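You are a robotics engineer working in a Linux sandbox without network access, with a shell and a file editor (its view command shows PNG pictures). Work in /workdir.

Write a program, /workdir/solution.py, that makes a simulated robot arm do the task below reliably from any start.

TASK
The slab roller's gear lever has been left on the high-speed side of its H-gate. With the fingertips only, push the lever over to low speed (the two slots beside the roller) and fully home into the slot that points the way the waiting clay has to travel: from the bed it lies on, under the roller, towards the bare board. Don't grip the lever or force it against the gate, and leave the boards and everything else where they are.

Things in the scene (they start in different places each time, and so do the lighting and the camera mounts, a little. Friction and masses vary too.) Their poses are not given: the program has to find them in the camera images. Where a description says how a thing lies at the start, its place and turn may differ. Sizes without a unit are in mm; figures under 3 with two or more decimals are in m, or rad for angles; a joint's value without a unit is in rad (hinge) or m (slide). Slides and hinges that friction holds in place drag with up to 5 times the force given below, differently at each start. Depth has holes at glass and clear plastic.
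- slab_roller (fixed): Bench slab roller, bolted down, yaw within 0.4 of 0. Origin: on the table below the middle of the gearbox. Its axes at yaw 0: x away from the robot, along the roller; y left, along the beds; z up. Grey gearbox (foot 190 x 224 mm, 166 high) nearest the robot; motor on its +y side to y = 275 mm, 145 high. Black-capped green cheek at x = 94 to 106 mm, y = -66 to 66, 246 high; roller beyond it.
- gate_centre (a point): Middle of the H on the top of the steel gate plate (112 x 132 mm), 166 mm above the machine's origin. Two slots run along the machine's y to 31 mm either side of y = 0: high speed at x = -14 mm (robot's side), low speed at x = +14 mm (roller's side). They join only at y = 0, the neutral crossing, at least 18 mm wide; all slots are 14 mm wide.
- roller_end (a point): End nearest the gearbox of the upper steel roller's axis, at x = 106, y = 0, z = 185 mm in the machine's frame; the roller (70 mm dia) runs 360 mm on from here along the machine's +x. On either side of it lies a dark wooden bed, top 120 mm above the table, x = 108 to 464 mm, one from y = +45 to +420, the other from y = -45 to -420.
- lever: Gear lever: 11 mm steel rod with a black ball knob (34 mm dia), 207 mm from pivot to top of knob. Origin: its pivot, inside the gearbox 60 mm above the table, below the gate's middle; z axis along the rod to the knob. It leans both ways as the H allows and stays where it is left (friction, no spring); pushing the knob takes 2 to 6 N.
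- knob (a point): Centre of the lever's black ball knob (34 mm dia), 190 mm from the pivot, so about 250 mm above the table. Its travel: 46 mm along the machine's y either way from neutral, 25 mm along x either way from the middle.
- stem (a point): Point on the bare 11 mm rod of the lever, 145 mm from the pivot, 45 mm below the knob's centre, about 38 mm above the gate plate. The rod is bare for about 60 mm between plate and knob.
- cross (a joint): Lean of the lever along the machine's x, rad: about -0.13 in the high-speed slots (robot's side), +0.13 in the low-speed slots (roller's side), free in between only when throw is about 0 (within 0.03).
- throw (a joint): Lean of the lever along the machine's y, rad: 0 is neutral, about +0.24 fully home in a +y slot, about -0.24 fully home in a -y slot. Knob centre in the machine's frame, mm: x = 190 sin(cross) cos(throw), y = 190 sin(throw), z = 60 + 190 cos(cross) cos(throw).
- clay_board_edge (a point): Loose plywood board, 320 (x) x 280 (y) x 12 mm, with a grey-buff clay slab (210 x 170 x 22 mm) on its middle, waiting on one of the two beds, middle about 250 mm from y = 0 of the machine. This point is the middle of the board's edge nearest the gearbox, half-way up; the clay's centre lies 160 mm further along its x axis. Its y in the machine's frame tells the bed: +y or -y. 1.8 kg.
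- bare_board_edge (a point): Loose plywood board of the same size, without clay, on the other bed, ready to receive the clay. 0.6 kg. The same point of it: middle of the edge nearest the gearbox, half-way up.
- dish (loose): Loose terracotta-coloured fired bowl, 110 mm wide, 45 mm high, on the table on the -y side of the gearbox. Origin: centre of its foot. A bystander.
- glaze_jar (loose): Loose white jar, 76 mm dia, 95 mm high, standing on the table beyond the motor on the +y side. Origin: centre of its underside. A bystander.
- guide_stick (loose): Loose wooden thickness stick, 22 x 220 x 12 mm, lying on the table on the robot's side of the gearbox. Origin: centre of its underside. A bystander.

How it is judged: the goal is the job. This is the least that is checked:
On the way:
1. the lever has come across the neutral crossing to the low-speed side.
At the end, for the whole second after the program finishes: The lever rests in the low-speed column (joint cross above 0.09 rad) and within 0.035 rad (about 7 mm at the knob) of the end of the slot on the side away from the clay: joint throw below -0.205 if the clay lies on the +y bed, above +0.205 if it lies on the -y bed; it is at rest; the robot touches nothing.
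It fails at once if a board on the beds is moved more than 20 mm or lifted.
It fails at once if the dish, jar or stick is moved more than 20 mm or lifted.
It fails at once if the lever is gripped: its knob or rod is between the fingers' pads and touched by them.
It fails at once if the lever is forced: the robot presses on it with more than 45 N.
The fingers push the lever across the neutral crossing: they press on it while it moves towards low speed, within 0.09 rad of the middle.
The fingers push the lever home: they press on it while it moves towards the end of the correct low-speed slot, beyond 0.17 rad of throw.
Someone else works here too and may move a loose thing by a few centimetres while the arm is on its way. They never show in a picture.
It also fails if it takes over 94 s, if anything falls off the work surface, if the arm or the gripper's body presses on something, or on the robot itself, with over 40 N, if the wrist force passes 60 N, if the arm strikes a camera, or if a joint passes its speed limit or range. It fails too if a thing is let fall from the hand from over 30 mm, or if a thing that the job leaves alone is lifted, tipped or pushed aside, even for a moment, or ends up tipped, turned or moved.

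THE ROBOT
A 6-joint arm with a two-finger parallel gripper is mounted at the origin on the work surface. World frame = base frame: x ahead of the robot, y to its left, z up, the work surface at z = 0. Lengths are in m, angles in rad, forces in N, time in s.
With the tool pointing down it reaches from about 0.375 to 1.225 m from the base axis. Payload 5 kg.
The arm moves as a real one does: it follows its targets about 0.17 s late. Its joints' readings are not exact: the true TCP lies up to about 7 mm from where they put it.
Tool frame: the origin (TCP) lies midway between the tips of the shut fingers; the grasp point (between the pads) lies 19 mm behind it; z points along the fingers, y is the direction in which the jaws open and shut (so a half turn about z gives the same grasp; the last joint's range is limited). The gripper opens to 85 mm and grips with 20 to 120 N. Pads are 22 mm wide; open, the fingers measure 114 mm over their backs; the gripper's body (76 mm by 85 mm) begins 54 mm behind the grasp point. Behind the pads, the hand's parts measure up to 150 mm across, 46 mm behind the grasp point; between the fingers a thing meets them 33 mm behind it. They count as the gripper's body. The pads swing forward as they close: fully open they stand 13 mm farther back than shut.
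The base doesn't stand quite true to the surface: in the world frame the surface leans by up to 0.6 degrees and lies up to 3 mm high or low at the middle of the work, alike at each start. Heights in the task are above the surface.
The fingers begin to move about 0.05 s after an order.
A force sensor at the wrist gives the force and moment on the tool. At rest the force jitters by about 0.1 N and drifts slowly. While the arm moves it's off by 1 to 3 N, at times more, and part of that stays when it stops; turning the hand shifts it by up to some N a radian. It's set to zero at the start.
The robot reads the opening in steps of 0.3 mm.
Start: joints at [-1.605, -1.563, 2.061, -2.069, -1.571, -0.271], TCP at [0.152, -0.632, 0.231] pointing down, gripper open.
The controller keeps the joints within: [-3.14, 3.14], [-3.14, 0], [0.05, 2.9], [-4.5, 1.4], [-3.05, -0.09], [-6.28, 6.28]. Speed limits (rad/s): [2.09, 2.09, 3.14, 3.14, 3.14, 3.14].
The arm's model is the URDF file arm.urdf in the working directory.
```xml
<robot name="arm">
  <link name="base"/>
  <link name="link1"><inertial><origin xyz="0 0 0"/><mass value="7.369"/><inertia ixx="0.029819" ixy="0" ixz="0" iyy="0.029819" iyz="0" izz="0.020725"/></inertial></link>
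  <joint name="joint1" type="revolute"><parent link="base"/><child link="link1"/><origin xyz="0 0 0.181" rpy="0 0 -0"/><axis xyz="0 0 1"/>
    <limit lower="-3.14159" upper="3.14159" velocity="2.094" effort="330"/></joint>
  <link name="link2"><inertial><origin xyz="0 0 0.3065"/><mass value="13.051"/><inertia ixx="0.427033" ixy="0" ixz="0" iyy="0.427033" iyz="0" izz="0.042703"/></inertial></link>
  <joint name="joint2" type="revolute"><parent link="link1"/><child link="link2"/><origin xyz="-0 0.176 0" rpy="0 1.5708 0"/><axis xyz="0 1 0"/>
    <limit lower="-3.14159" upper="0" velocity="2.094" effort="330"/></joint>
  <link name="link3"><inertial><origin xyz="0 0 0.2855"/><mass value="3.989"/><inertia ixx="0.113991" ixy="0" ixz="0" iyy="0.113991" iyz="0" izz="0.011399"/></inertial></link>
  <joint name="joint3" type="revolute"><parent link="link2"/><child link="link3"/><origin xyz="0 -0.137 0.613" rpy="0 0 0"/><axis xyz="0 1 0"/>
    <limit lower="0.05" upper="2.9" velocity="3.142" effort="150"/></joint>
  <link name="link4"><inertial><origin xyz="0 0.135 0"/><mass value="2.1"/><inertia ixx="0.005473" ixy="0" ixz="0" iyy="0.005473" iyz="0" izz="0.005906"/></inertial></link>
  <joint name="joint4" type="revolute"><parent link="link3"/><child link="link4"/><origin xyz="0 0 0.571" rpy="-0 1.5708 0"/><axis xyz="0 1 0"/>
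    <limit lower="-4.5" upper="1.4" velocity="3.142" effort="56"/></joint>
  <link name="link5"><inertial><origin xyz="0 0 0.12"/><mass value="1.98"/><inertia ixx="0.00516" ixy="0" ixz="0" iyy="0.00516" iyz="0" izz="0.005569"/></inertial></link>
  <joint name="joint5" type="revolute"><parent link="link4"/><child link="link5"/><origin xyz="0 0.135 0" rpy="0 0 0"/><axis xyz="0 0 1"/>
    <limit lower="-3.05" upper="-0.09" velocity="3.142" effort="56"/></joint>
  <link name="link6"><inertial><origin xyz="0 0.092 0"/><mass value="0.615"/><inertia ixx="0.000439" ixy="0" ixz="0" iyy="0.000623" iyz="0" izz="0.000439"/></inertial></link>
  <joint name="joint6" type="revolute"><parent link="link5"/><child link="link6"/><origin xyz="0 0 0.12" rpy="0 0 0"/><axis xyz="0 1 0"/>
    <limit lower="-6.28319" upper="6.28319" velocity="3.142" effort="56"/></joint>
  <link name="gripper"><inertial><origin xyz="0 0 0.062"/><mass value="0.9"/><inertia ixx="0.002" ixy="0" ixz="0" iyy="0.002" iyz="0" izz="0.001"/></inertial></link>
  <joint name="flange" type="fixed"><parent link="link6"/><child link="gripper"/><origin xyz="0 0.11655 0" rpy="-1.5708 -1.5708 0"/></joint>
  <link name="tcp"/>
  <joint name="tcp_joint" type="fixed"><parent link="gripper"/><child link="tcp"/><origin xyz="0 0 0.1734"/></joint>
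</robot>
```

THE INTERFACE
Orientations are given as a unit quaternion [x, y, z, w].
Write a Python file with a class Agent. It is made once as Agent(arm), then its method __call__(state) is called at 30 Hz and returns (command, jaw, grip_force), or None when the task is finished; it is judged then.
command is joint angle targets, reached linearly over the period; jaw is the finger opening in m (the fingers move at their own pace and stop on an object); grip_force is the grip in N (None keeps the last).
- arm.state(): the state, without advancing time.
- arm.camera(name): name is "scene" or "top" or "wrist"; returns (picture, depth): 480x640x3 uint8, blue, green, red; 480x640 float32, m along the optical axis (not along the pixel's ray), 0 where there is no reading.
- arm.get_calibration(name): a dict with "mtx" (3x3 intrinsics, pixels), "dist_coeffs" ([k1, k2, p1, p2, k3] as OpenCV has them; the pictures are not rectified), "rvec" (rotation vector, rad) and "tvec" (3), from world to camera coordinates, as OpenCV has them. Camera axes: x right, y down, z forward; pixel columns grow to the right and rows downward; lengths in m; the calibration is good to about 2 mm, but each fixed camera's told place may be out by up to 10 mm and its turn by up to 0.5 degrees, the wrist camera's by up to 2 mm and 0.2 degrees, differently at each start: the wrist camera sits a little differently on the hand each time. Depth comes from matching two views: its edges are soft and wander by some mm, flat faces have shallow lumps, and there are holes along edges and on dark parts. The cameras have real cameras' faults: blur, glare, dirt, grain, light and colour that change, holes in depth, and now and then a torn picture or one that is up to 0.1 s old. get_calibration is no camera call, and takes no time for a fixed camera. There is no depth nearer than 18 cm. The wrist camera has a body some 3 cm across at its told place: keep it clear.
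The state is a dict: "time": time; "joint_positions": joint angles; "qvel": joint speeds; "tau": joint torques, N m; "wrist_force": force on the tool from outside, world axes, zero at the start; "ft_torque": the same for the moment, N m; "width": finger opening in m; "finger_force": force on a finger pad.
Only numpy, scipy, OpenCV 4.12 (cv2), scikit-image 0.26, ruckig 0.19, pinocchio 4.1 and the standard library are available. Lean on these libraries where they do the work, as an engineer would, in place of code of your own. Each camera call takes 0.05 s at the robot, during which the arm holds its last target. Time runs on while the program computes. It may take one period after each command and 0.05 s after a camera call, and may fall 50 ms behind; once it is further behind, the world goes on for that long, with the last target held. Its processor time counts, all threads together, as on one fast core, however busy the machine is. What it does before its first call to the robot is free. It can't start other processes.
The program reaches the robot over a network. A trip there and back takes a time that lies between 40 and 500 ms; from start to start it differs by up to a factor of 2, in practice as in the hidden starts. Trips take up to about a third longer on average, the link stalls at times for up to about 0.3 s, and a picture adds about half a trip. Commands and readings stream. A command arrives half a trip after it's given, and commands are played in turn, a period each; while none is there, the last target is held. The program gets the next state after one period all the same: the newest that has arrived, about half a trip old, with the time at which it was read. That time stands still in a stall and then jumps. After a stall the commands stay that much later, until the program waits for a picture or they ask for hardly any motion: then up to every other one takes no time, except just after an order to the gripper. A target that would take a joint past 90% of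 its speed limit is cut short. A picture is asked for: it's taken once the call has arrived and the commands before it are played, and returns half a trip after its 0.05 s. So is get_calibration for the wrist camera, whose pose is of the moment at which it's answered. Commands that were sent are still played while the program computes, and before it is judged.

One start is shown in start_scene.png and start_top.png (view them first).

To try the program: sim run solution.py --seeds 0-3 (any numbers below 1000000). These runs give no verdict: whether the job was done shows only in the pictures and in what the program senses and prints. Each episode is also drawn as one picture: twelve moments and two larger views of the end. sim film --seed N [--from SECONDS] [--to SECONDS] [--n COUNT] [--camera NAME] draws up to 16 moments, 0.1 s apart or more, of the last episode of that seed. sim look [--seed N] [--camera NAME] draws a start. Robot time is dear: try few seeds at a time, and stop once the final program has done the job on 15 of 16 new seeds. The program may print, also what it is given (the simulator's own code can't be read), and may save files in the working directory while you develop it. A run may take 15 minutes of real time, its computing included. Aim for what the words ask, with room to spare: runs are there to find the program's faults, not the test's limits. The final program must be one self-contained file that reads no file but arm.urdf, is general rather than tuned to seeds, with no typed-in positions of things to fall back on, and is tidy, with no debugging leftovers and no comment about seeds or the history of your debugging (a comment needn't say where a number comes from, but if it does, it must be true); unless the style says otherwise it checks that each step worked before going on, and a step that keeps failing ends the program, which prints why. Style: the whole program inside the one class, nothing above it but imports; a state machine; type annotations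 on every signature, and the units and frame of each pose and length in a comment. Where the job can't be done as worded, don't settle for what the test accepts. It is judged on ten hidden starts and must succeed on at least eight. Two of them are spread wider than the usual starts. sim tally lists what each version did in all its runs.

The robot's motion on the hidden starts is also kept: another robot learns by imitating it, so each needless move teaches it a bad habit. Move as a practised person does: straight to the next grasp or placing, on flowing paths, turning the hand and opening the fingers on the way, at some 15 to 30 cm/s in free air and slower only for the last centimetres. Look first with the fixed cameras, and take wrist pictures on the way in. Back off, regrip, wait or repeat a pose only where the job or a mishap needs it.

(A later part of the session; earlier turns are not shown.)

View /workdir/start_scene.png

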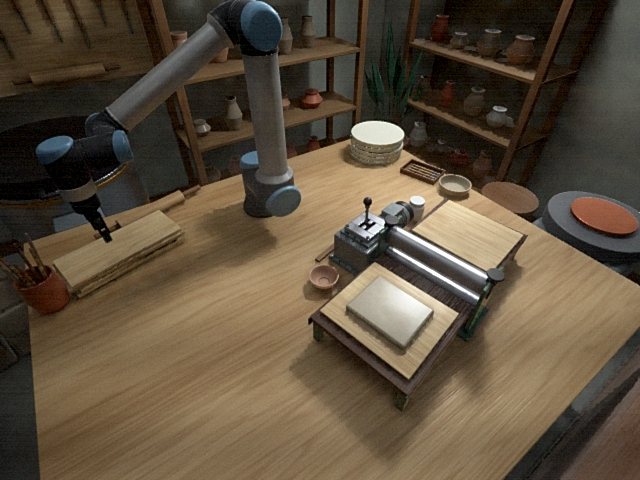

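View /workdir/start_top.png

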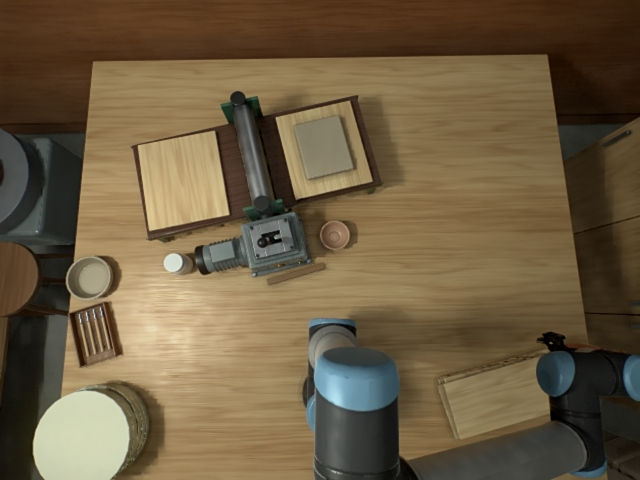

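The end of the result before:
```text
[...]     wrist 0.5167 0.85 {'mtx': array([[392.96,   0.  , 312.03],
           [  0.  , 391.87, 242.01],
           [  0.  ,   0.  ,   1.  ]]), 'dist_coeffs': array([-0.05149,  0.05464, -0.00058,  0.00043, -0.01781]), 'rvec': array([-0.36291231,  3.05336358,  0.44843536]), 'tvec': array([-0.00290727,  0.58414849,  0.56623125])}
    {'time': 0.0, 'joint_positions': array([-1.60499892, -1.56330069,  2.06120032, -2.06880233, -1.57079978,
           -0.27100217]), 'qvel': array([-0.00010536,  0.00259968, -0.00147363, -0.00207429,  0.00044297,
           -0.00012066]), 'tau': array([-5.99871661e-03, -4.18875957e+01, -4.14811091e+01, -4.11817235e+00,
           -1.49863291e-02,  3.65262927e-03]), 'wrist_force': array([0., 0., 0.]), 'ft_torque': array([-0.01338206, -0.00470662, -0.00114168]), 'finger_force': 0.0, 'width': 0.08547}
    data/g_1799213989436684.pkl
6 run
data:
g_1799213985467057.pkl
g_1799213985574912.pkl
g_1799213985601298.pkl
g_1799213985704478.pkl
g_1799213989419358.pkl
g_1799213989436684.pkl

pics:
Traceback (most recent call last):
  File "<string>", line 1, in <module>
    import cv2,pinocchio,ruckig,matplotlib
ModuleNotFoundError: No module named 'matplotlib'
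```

```bash
cd /workdir/data; mv g_1799213985704478.pkl s0.pkl; mv g_1799213985601298.pkl s1.pkl; mv g_1799213985574912.pkl s2.pkl; mv g_1799213985467057.pkl s3.pkl; mv g_1799213989419358.pkl s4.pkl; mv g_1799213989436684.pkl s5.pkl; cd ..
cat > u.py <<'E'
import numpy as np, cv2, pickle, pinocchio as pin
np.set_printoptions(precision=4,suppress=True,linewidth=150)
def cloud(dep,c):
    v,u=np.mgrid[:480,:640]
    n=cv2.undistortPoints(np.stack([u,v],-1).reshape(-1,1,2).astype(np.float32),c['mtx'],c['dist_coeffs']).reshape(480,640,2)
    P=np.dstack([n*dep[...,None],dep]); R=cv2.Rodrigues(c['rvec'])[0]
    return (P-c['tvec'])@R
m=pin.buildModelFromUrdf('arm.urdf'); D=m.createData()
def fk(q):
    pin.framesForwardKinematics(m,D,np.array(q)); return D.oMf[m.getFrameId('tcp')].homogeneous.copy()
def cam(c):
    T=np.eye(4);T[:3,:3]=cv2.Rodrigues(c['rvec'])[0];T[:3,3]=c['tvec'];return np.linalg.inv(T)
E
cat > v.py <<'E'
from u import *
rows=[]
for i in range(6):
    d=pickle.load(open(f'data/s{i}.pkl','rb'))
    (im,dep),c=d['top']; P=cloud(dep,c)
    h=cv2.applyColorMap(np.clip(P[...,2]/0.28*255,0,255).astype(np.uint8),cv2.COLORMAP_TURBO);h[dep==0]=0
    rows.append(np.hstack([im[50:340,80:560],h[50:340,80:560]]))
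    if i==0:
        T=fk(d['st']['joint_positions']);print(T);print(np.linalg.inv(T)@cam(d['wrist'][1]));print(cam(c),cam(d['scene'][1]))
        cv2.imwrite('w.png',d['wrist'][0][0])
cv2.imwrite('o.png',np.hstack([np.vstack(rows[:3]),np.vstack(rows[3:])]))
E
python v.py
```

View /workdir/o.png

View /workdir/w.png

```text
[[ 0.2346 -0.9721 -0.      0.1525]
 [-0.9721 -0.2346 -0.0001 -0.6319]
 [ 0.0001  0.     -1.      0.2313]
 [ 0.      0.      0.      1.    ]]
[[-0.0002 -0.9577 -0.2876  0.0723]
 [ 1.     -0.0002 -0.0002  0.0031]
 [ 0.0001 -0.2876  0.9577 -0.143 ]
 [ 0.      0.      0.      1.    ]]
[[-0.0102 -0.9869  0.161   0.3186]
 [-0.9999  0.0103  0.0002  0.0254]
 [-0.0019 -0.161  -0.987   1.2907]
 [ 0.      0.      0.      1.    ]] [[ 0.5861  0.5474 -0.5974  1.2761]
 [ 0.8102 -0.391   0.4366 -0.5342]
 [ 0.0054 -0.7399 -0.6727  1.0529]
 [ 0.      0.      0.      1.    ]]
```

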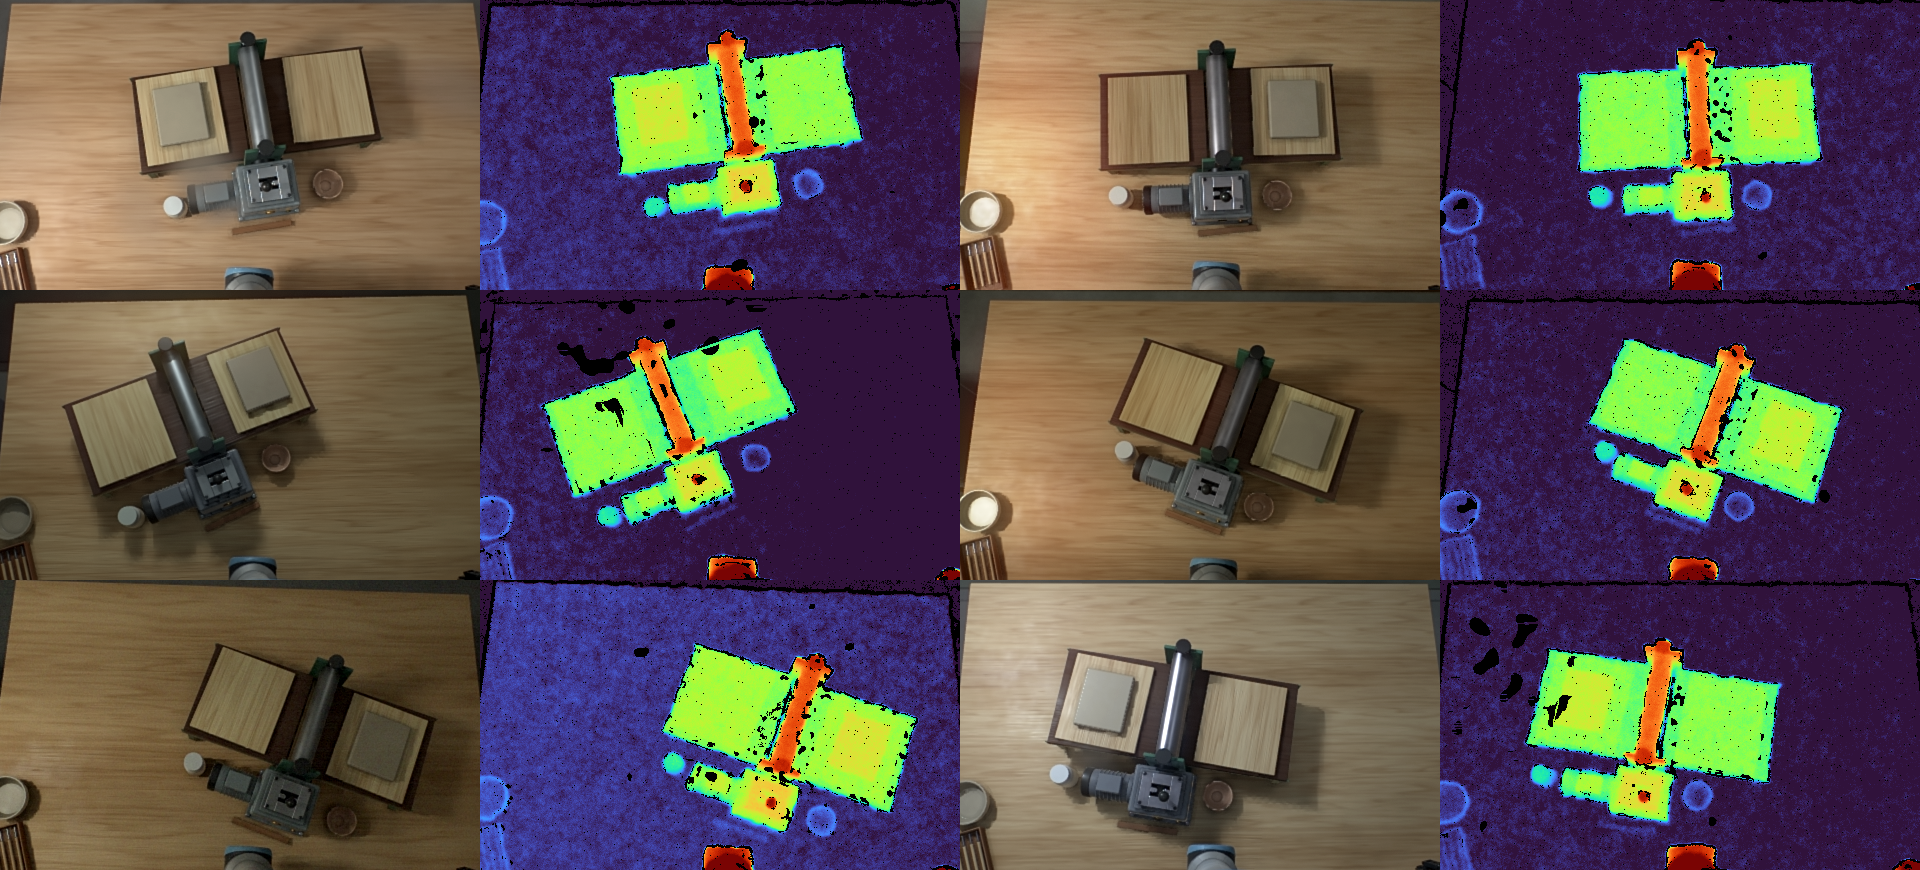

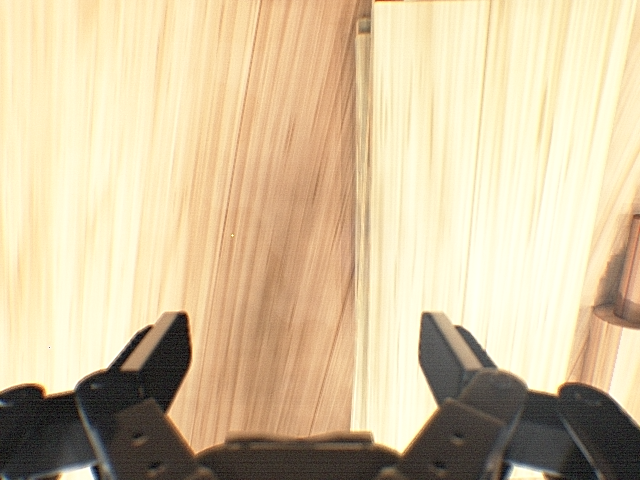

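```bash
cd /workdir; cat > coarse.py <<'E'
from u import *
import time
from scipy import ndimage, optimize
BOX=[(.108,.464,-.42,.42,.125),(-.08,.08,-.095,.095,.155),(-.045,.045,.095,.275,.13),(.106,.466,-.03,.03,.212),(.094,.106,-.066,.066,.24)]
def model(x,y):
    h=np.zeros(x.shape,np.float32)
    for a,b,c,d,z in BOX: h[(x>a)&(x<b)&(y>c)&(y<d)]=z
    return h
def coarse(dep,c):
    P=cloud(dep,c)[dep>0]
    P=P[(P[:,0]>.2)&(P[:,0]<1.4)&(abs(P[:,1])<.9)&(P[:,2]>-.04)&(P[:,2]<.32)]
    t=P[P[:,2]<.04][::10]
    for tol in (.015,.008,.006):
        k=np.linalg.lstsq(np.c_[t[:,:2],np.ones(len(t))],t[:,2],rcond=None)[0]
        t=t[abs(t[:,:2]@k[:2]+k[2]-t[:,2])<tol]
    P[:,2]-=P[:,:2]@k[:2]+k[2]
    g=.008; o=np.array([-.2,-1.2]); n=(230,300)
    ij=np.round((P[:,:2]-o)/g).astype(int); idx=ij[:,0]*n[1]+ij[:,1]
    cnt=np.bincount(idx,minlength=n[0]*n[1]).reshape(n); H=(np.bincount(idx,P[:,2],n[0]*n[1]).reshape(n)/np.maximum(cnt,1))
    H=H[tuple(ndimage.distance_transform_edt(cnt==0,return_distances=False,return_indices=True))].astype(np.float32)
    X,Y=np.mgrid[-25:85,-80:81]*g; res=[]
    for yaw in np.arange(-.6,.61,.025):
        cs,sn=np.cos(yaw),np.sin(yaw)
        r=cv2.matchTemplate(H,model(cs*X+sn*Y,-sn*X+cs*Y),cv2.TM_CCOEFF_NORMED)
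        _,s,_,l=cv2.minMaxLoc(r); res.append((s,o[0]+(l[1]+25)*g,o[1]+(l[0]+80)*g,yaw))
    s,x,y,yaw=max(res)
    cs,sn=np.cos(yaw),np.sin(yaw); R=np.array([[cs,-sn,0],[sn,cs,0],[0,0,1]])
    L=(P-[x,y,0])@R
    cl=[np.median(L[(abs(L[:,0]-.286)<.06)&(abs(L[:,1]-sg*.25)<.05),2]) for sg in(1,-1)]
    kn=L[(abs(L[:,0]+.01)<.06)&(abs(L[:,1])<.08)&(L[:,2]>.23)]
    return s,x,y,yaw,cl,np.median(kn,0),len(kn),L,k
if __name__=='__main__':
  for i in range(6):
    d=pickle.load(open(f'data/s{i}.pkl','rb')); (im,dep),c=d['top']
    t=time.process_time(); r=coarse(dep,c); L=r[7]
    print(np.array(r[:4]),np.array(r[4]),r[5:7],r[8],time.process_time()-t, np.percentile(L[(abs(L[:,0]-.1)<.02)&(abs(L[:,1])<.02),2],90))
E
python coarse.py
cat > grab2.py <<'E'
import sys; sys.path.insert(0,'/workdir')
E
cat u.py >> grab2.py; sed -n '2,/^if __name__/p' coarse.py | head -n -1 >> grab2.py; cat >> grab2.py <<'E'
def ik(p,yaw,q):
    c,s=np.cos(yaw),np.sin(yaw); R=np.array([[c,s,0],[s,-c,0],[0,0,-1]]); q=q.copy(); f=m.getFrameId('tcp')
    for _ in range(60):
        T=fk(q); e=np.r_[p-T[:3,3],pin.log3(R@T[:3,:3].T)]
        if np.abs(e).max()<1e-6: break
        dq=np.linalg.solve(pin.computeFrameJacobian(m,D,q,f,pin.LOCAL_WORLD_ALIGNED),e); q+=dq*min(1,.3/np.abs(dq).max())
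    return q
class Agent:
    def __init__(s,arm): s.arm=arm; s.g=s.run()
    def __call__(s,st): s.st=st; return next(s.g,None)
    def mv(s,q,T):
        q0=s.q
        for u in np.linspace(0,1,int(T*30)): yield q0+(q-q0)*(3*u*u-2*u**3),0.,20
        s.q=q
        for _ in range(15): yield q,0.,20
    def run(s):
        a=s.arm; s.q=s.st['joint_positions']; im,dep=a.camera('top'); c=a.get_calibration('top')
        r=coarse(dep,c); _,x,y,yaw=r[:4]; kn=r[5]
        cs,sn=np.cos(yaw),np.sin(yaw); R=np.array([[cs,-sn,0],[sn,cs,0],[0,0,1]])
        out={'top':((im,dep),c),'coarse':r[:7],'w':[]}
        sg=np.sign(kn[1])
        for p,T in (([-.025,kn[1]+sg*.05,.33],3.5),([-.025,kn[1]+sg*.055,.29],.6),([-.025,kn[1]+sg*.06,.24],.8)):
            yield from s.mv(ik(R@p+[x,y,0],yaw,s.q),T)
            out['w'].append((a.camera('wrist'),a.get_calibration('wrist'),a.state()))
        f='data/w_%.3f_%.3f.pkl'%(x,y); print(f); pickle.dump(out,open(f,'wb'))
E
```

```text
[ 0.894  0.56  -0.08   0.15 ] [0.1542 0.1318] (array([-0.0441,  0.0295,  0.2582]), 73) [-0.005   0.0053  0.0079] 0.2219384740000001 0.2469419830545831
[0.889 0.544 0.112 0.375] [0.1309 0.1547] (array([-0.0392,  0.018 ,  0.2551]), 35) [-0.0051  0.0112 -0.0003] 0.3700615869999999 0.24604166096033717
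[ 0.8715  0.448  -0.144  -0.325 ] [0.1309 0.1536] (array([-0.0413, -0.001 ,  0.2547]), 66) [0.0011 0.005  0.0113] 0.413378271 0.24652715499007138
[ 0.8944  0.504  -0.032   0.075 ] [0.1321 0.1534] (array([-0.0408, -0.0018,  0.2572]), 49) [-0.0042 -0.002   0.0041] 0.437459273 0.2493342353731979
[ 0.8948  0.504   0.     -0.325 ] [0.1322 0.1534] (array([-0.037 ,  0.0042,  0.2543]), 80) [-0.0057  0.0043  0.0043] 0.46048627200000025 0.24771305076876948
[ 0.895  0.456  0.152 -0.175] [0.1534 0.132 ] (array([-0.0406, -0.0235,  0.2554]), 68) [-0.0031  0.0044  0.0033] 0.4440861919999999 0.2485493980458044
```

```bash
cd /workdir; sim run grab2.py --seeds 0-3; cat > v.py <<'E'
from u import *
import glob
rows=[]
for f in sorted(glob.glob('data/w_*')):
    d=pickle.load(open(f,'rb')); r=[w[0][0] for w in d['w']]; print(f)
    (im,dep),c,st=d['w'][0];P=cloud(dep,c)
    h=cv2.applyColorMap(np.clip((P[...,2]-.12)/0.16*255,0,255).astype(np.uint8),cv2.COLORMAP_TURBO);h[dep==0]=0
    rows.append(np.hstack([r[0],h,r[2]]))
cv2.imwrite('o.png',np.vstack(rows))
E
python v.py
```

View /workdir/o.png

```text
seed 0: ran (9.64 s, 0.17 s of it while the program computed)
  peaks (forces smoothed over 0.04 s; joint_speed as a share of its limit): {'wrist_N': 0.59, 'joint_speed': 0.26}
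  printed:
    data/w_0.560_-0.080.pkl
seed 1: ran (9.26 s, 0.17 s of it while the program computed)
  peaks (forces smoothed over 0.04 s; joint_speed as a share of its limit): {'wrist_N': 0.67, 'joint_speed': 0.33}
  printed:
    data/w_0.544_0.112.pkl
seed 2: ran (9.27 s, 0.17 s of it while the program computed)
  peaks (forces smoothed over 0.04 s; joint_speed as a share of its limit): {'wrist_N': 0.59, 'joint_speed': 0.16}
  printed:
    data/w_0.448_-0.144.pkl
seed 3: ran (9.39 s, 0.17 s of it while the program computed)
  peaks (forces smoothed over 0.04 s; joint_speed as a share of its limit): {'wrist_N': 0.56, 'joint_speed': 0.22}
  printed:
    data/w_0.504_-0.032.pkl
seed 0 drawn, picture: /workdir/pics/film_10_0.png
seed 1 drawn, picture: /workdir/pics/film_10_1.png
seed 2 drawn, picture: /workdir/pics/film_10_2.png
seed 3 drawn, picture: /workdir/pics/film_10_3.png
4 run
data/w_0.448_-0.144.pkl
data/w_0.504_-0.032.pkl
data/w_0.544_0.112.pkl
data/w_0.560_-0.080.pkl
```

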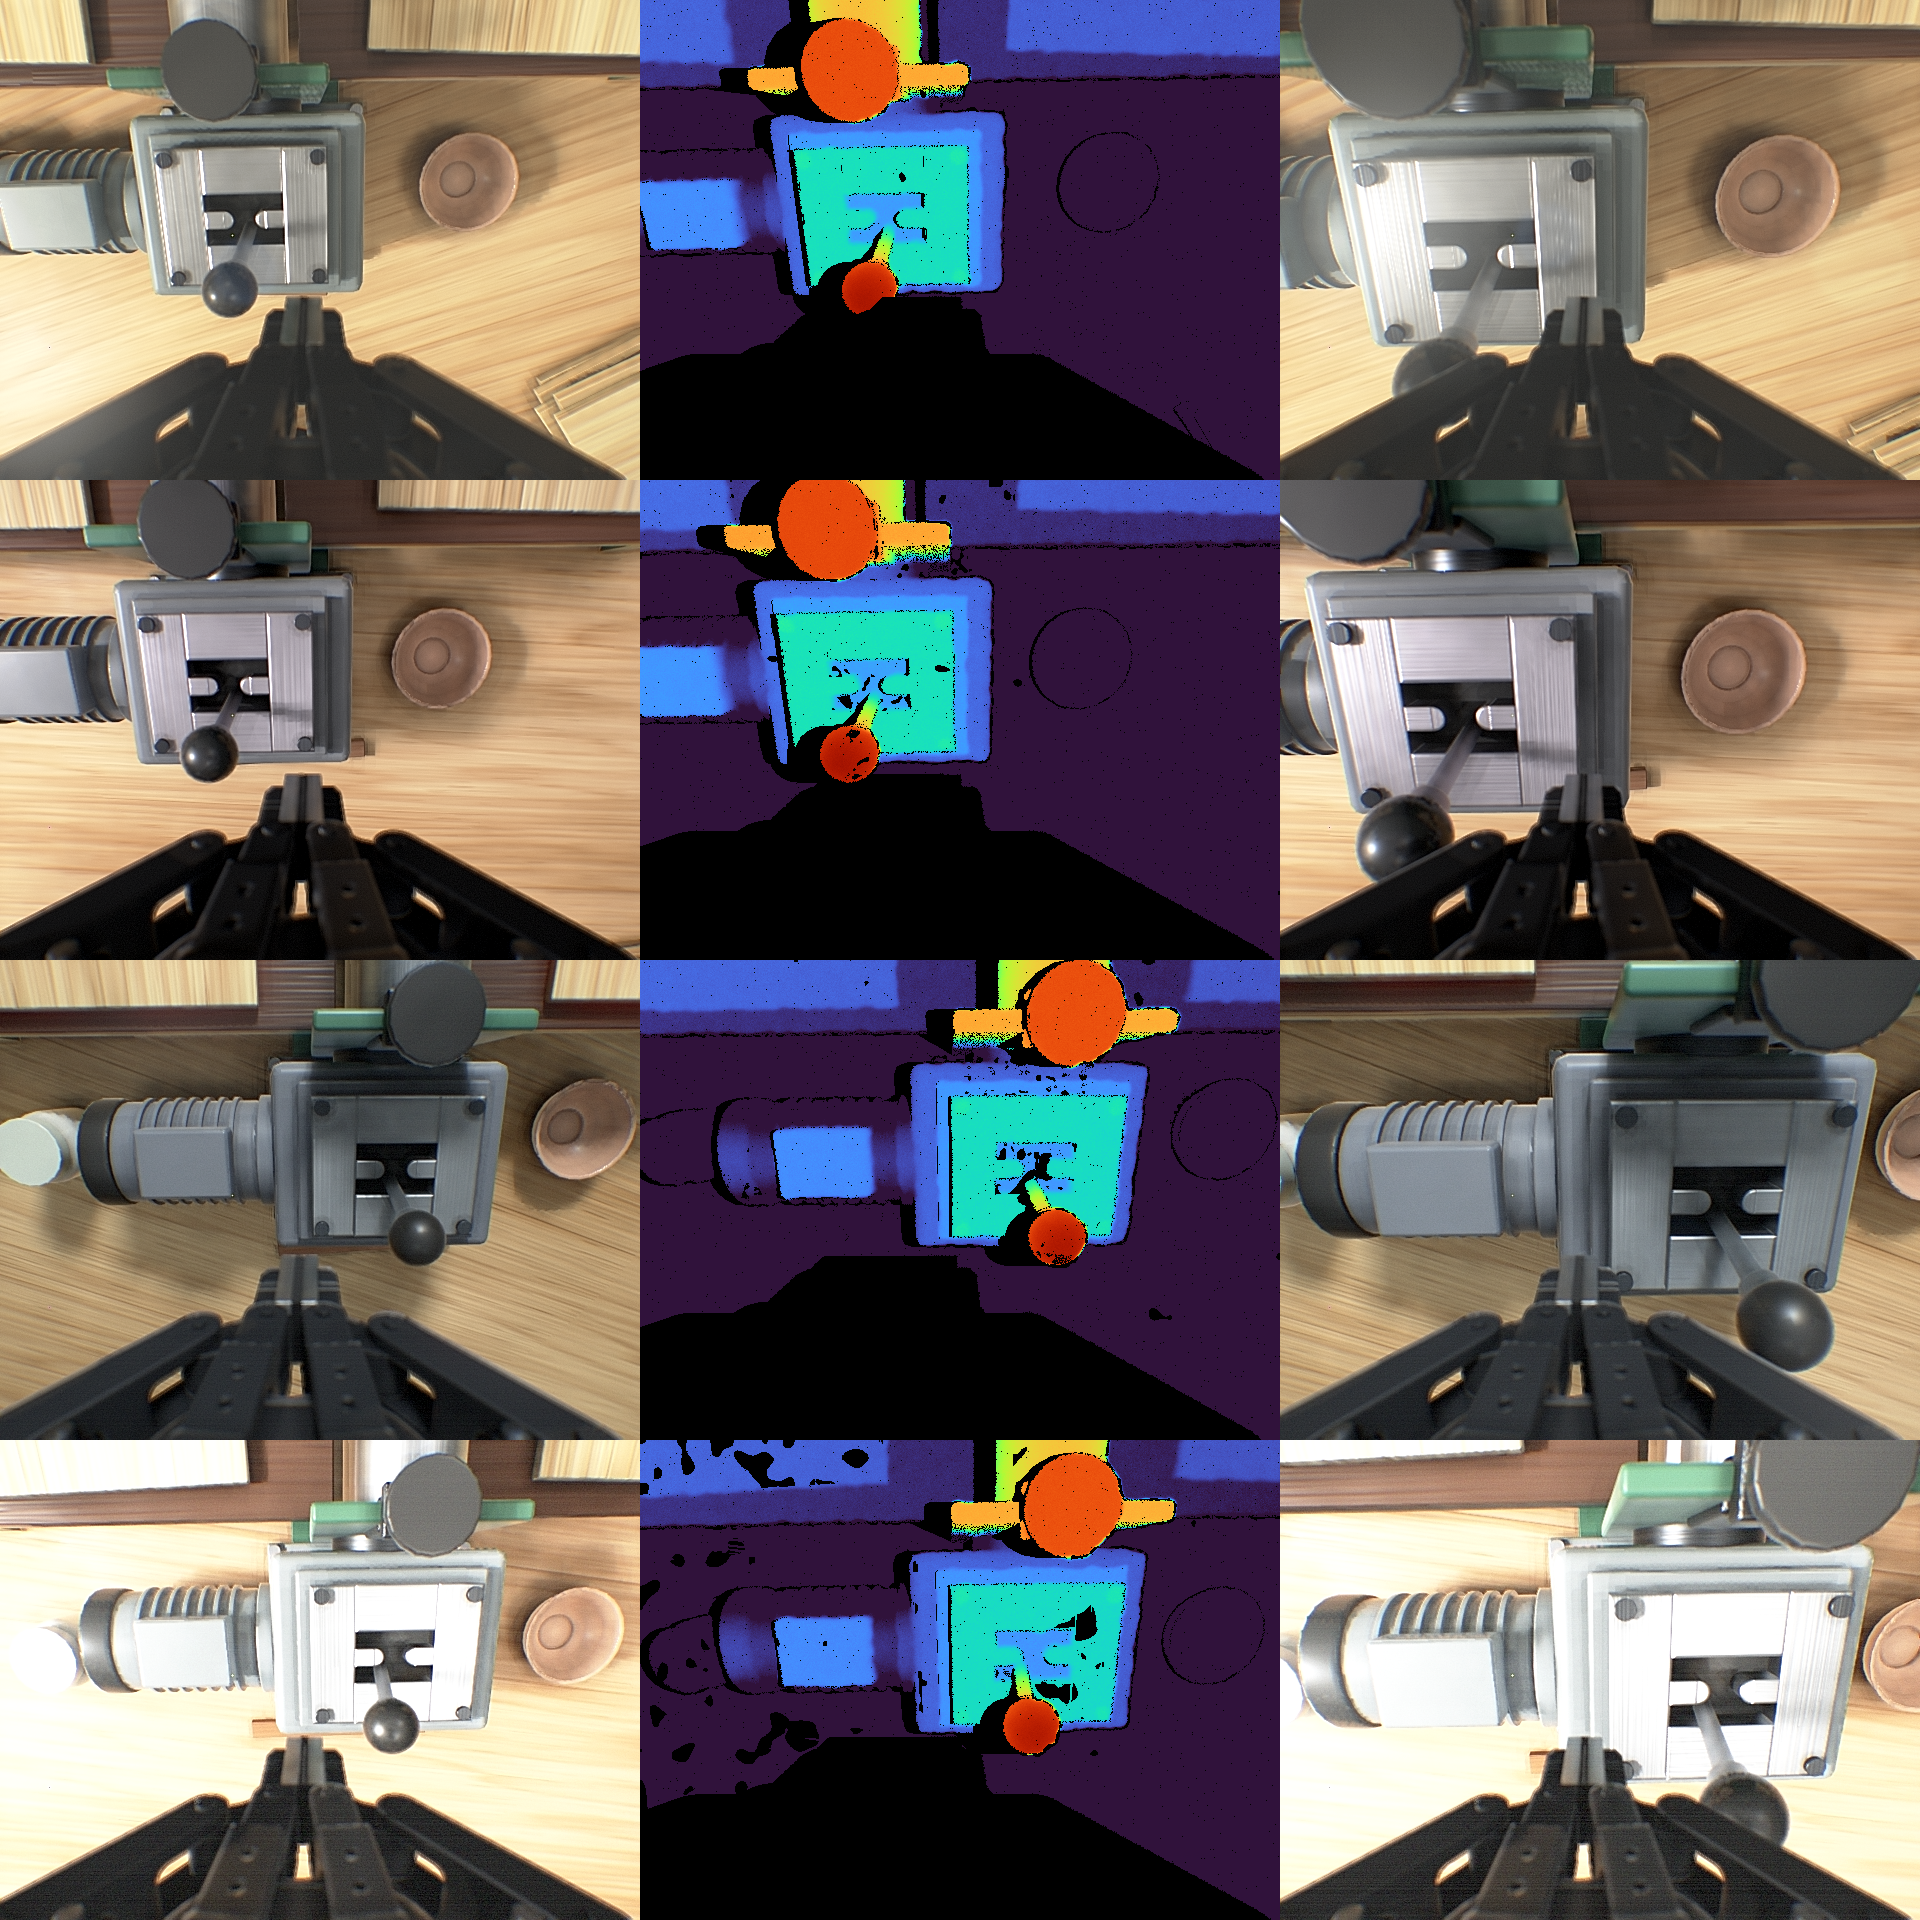

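```bash
cd /workdir; cat > v.py <<'E'
from u import *
import glob
rows=[];fi=[]
for f in sorted(glob.glob('data/w_*')):
    d=pickle.load(open(f,'rb')); _,x,y,yaw=d['coarse'][:4]
    cs,sn=np.cos(yaw),np.sin(yaw); R=np.array([[cs,-sn,0],[sn,cs,0],[0,0,1]]); r=[]
    for k in (0,2):
        (im,dep),c,st=d['w'][k];P=cloud(dep,c);L=(P[dep>0]-[x,y,0])@R
        pl=L[(abs(L[:,0]+.012)<.045)&(abs(L[:,1])<.055)&(abs(L[:,2]-.17)<.02)]; z=np.median(pl[:,2]); print(f,k,z,np.percentile(pl[:,2]-z,[3,25,75]), (np.linalg.inv(fk(st['joint_positions']))@cam(c))[:3,3])
        L=L[(abs(L[:,0])<.12)&(abs(L[:,1])<.12)];L=L[np.argsort(L[:,2])]
        H=np.zeros((241,241));H[np.round(120-L[:,0]*1e3).astype(int),np.round(120-L[:,1]*1e3).astype(int)]=L[:,2]
        h=cv2.applyColorMap(np.clip((H-z+.03)/0.06*255,0,255).astype(np.uint8),cv2.COLORMAP_TURBO);h[H==0]=0
        r.append(cv2.resize(h,(480,480),interpolation=0))
    h=cv2.applyColorMap(np.clip((P[...,2]-.12)/0.12*255,0,255).astype(np.uint8),cv2.COLORMAP_TURBO);h[dep==0]=0
    rows.append(np.hstack(r+[h]))
    fi.append(cv2.resize(((im[280:440,220:380]/255)**.6*255).astype(np.uint8),None,fx=5,fy=5,interpolation=cv2.INTER_CUBIC))
cv2.imwrite('o.png',np.vstack(rows));cv2.imwrite('w.png',np.vstack([np.hstack(fi[:2]),np.hstack(fi[2:])]))
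E
python v.py
```

View /workdir/o.png

View /workdir/w.png

```text
data/w_0.448_-0.144.pkl 0 0.1714190920736384 [-0.019  -0.0011  0.0007] [ 0.0723  0.0031 -0.143 ]
data/w_0.448_-0.144.pkl 2 0.17095912455699208 [-0.0191 -0.0009  0.0006] [ 0.0723  0.0031 -0.143 ]
data/w_0.504_-0.032.pkl 0 0.17227542222854014 [-0.0187 -0.0009  0.0007] [ 0.0723  0.0031 -0.143 ]
data/w_0.504_-0.032.pkl 2 0.17206728187421713 [-0.0189 -0.0008  0.0006] [ 0.0723  0.0031 -0.143 ]
data/w_0.544_0.112.pkl 0 0.1703585824369316 [-0.0189 -0.0008  0.0006] [ 0.0723  0.0031 -0.143 ]
data/w_0.544_0.112.pkl 2 0.1703881457551191 [-0.019  -0.0008  0.0006] [ 0.0723  0.0031 -0.143 ]
data/w_0.560_-0.080.pkl 0 0.16959179228113208 [-0.0189 -0.0012  0.0008] [ 0.0723  0.0031 -0.143 ]
data/w_0.560_-0.080.pkl 2 0.1696035514908088 [-0.0188 -0.0009  0.0006] [ 0.0723  0.0031 -0.143 ]
```

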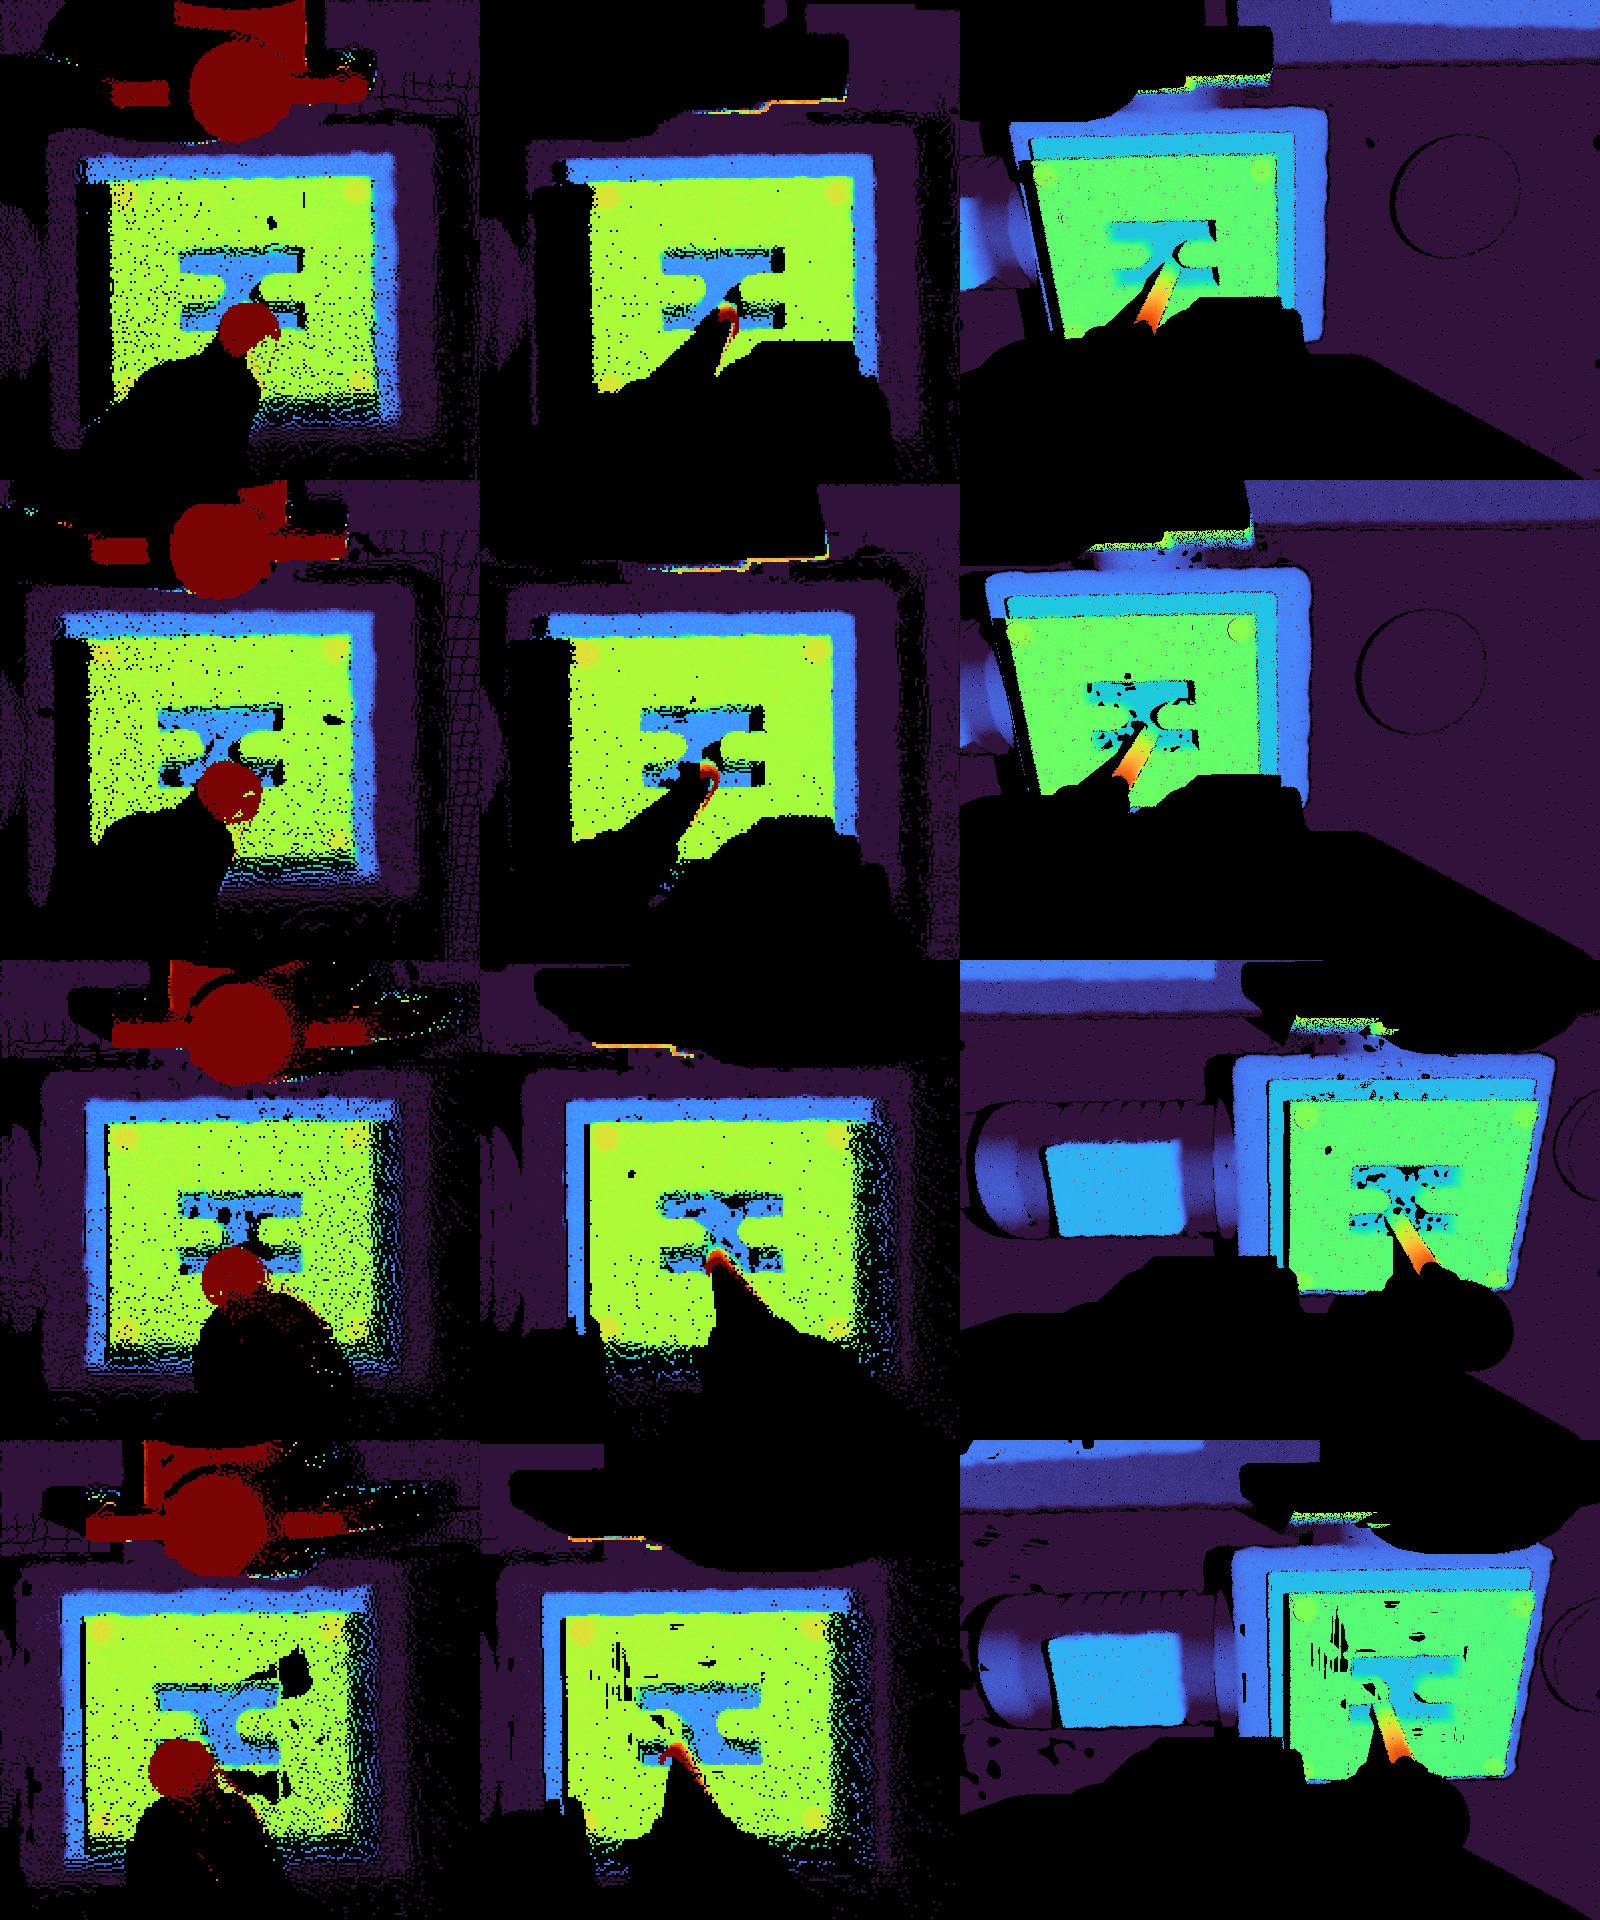

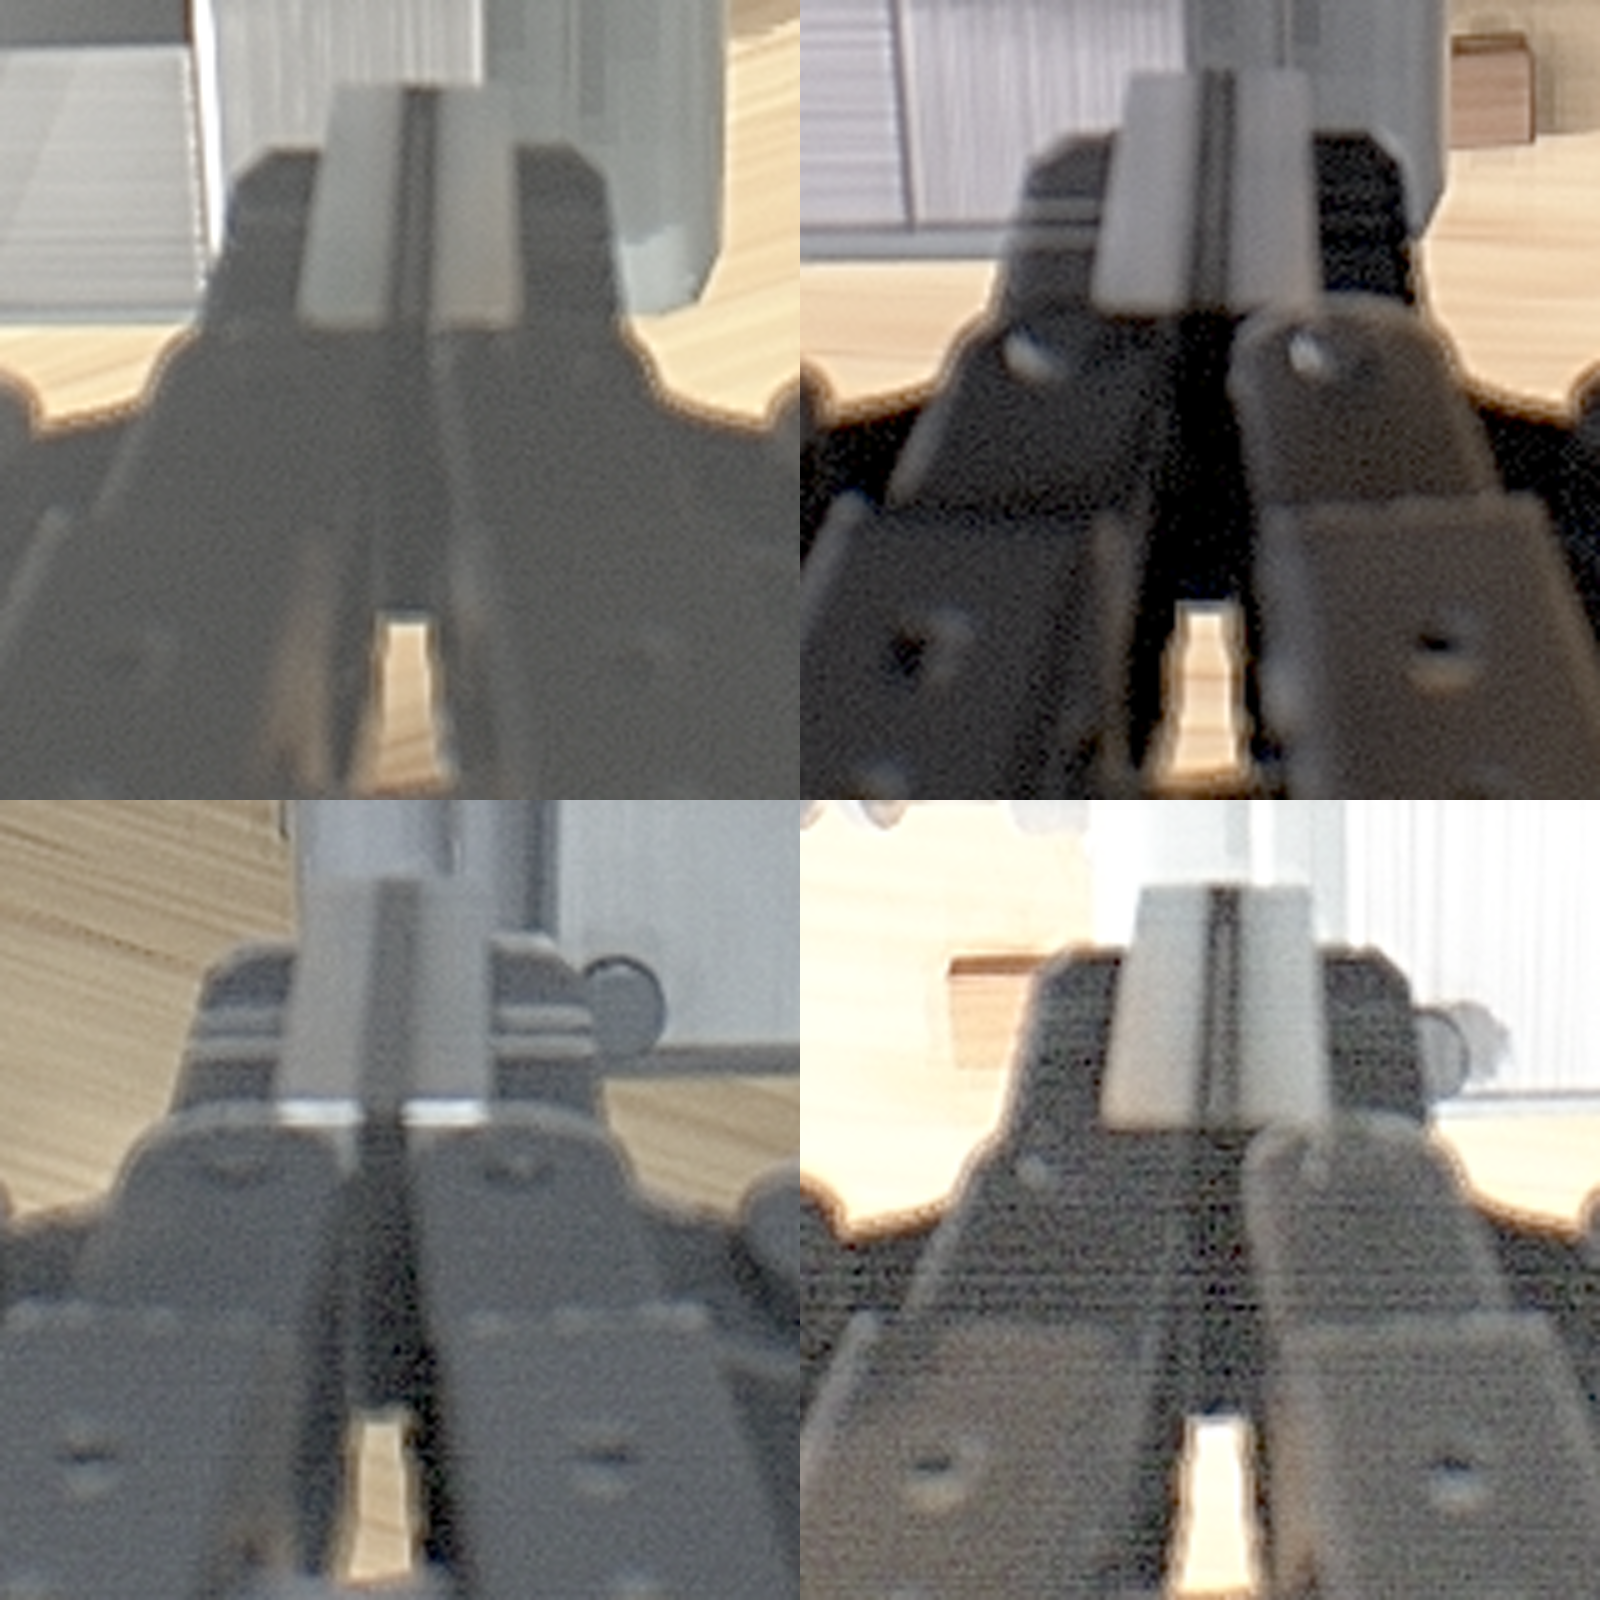

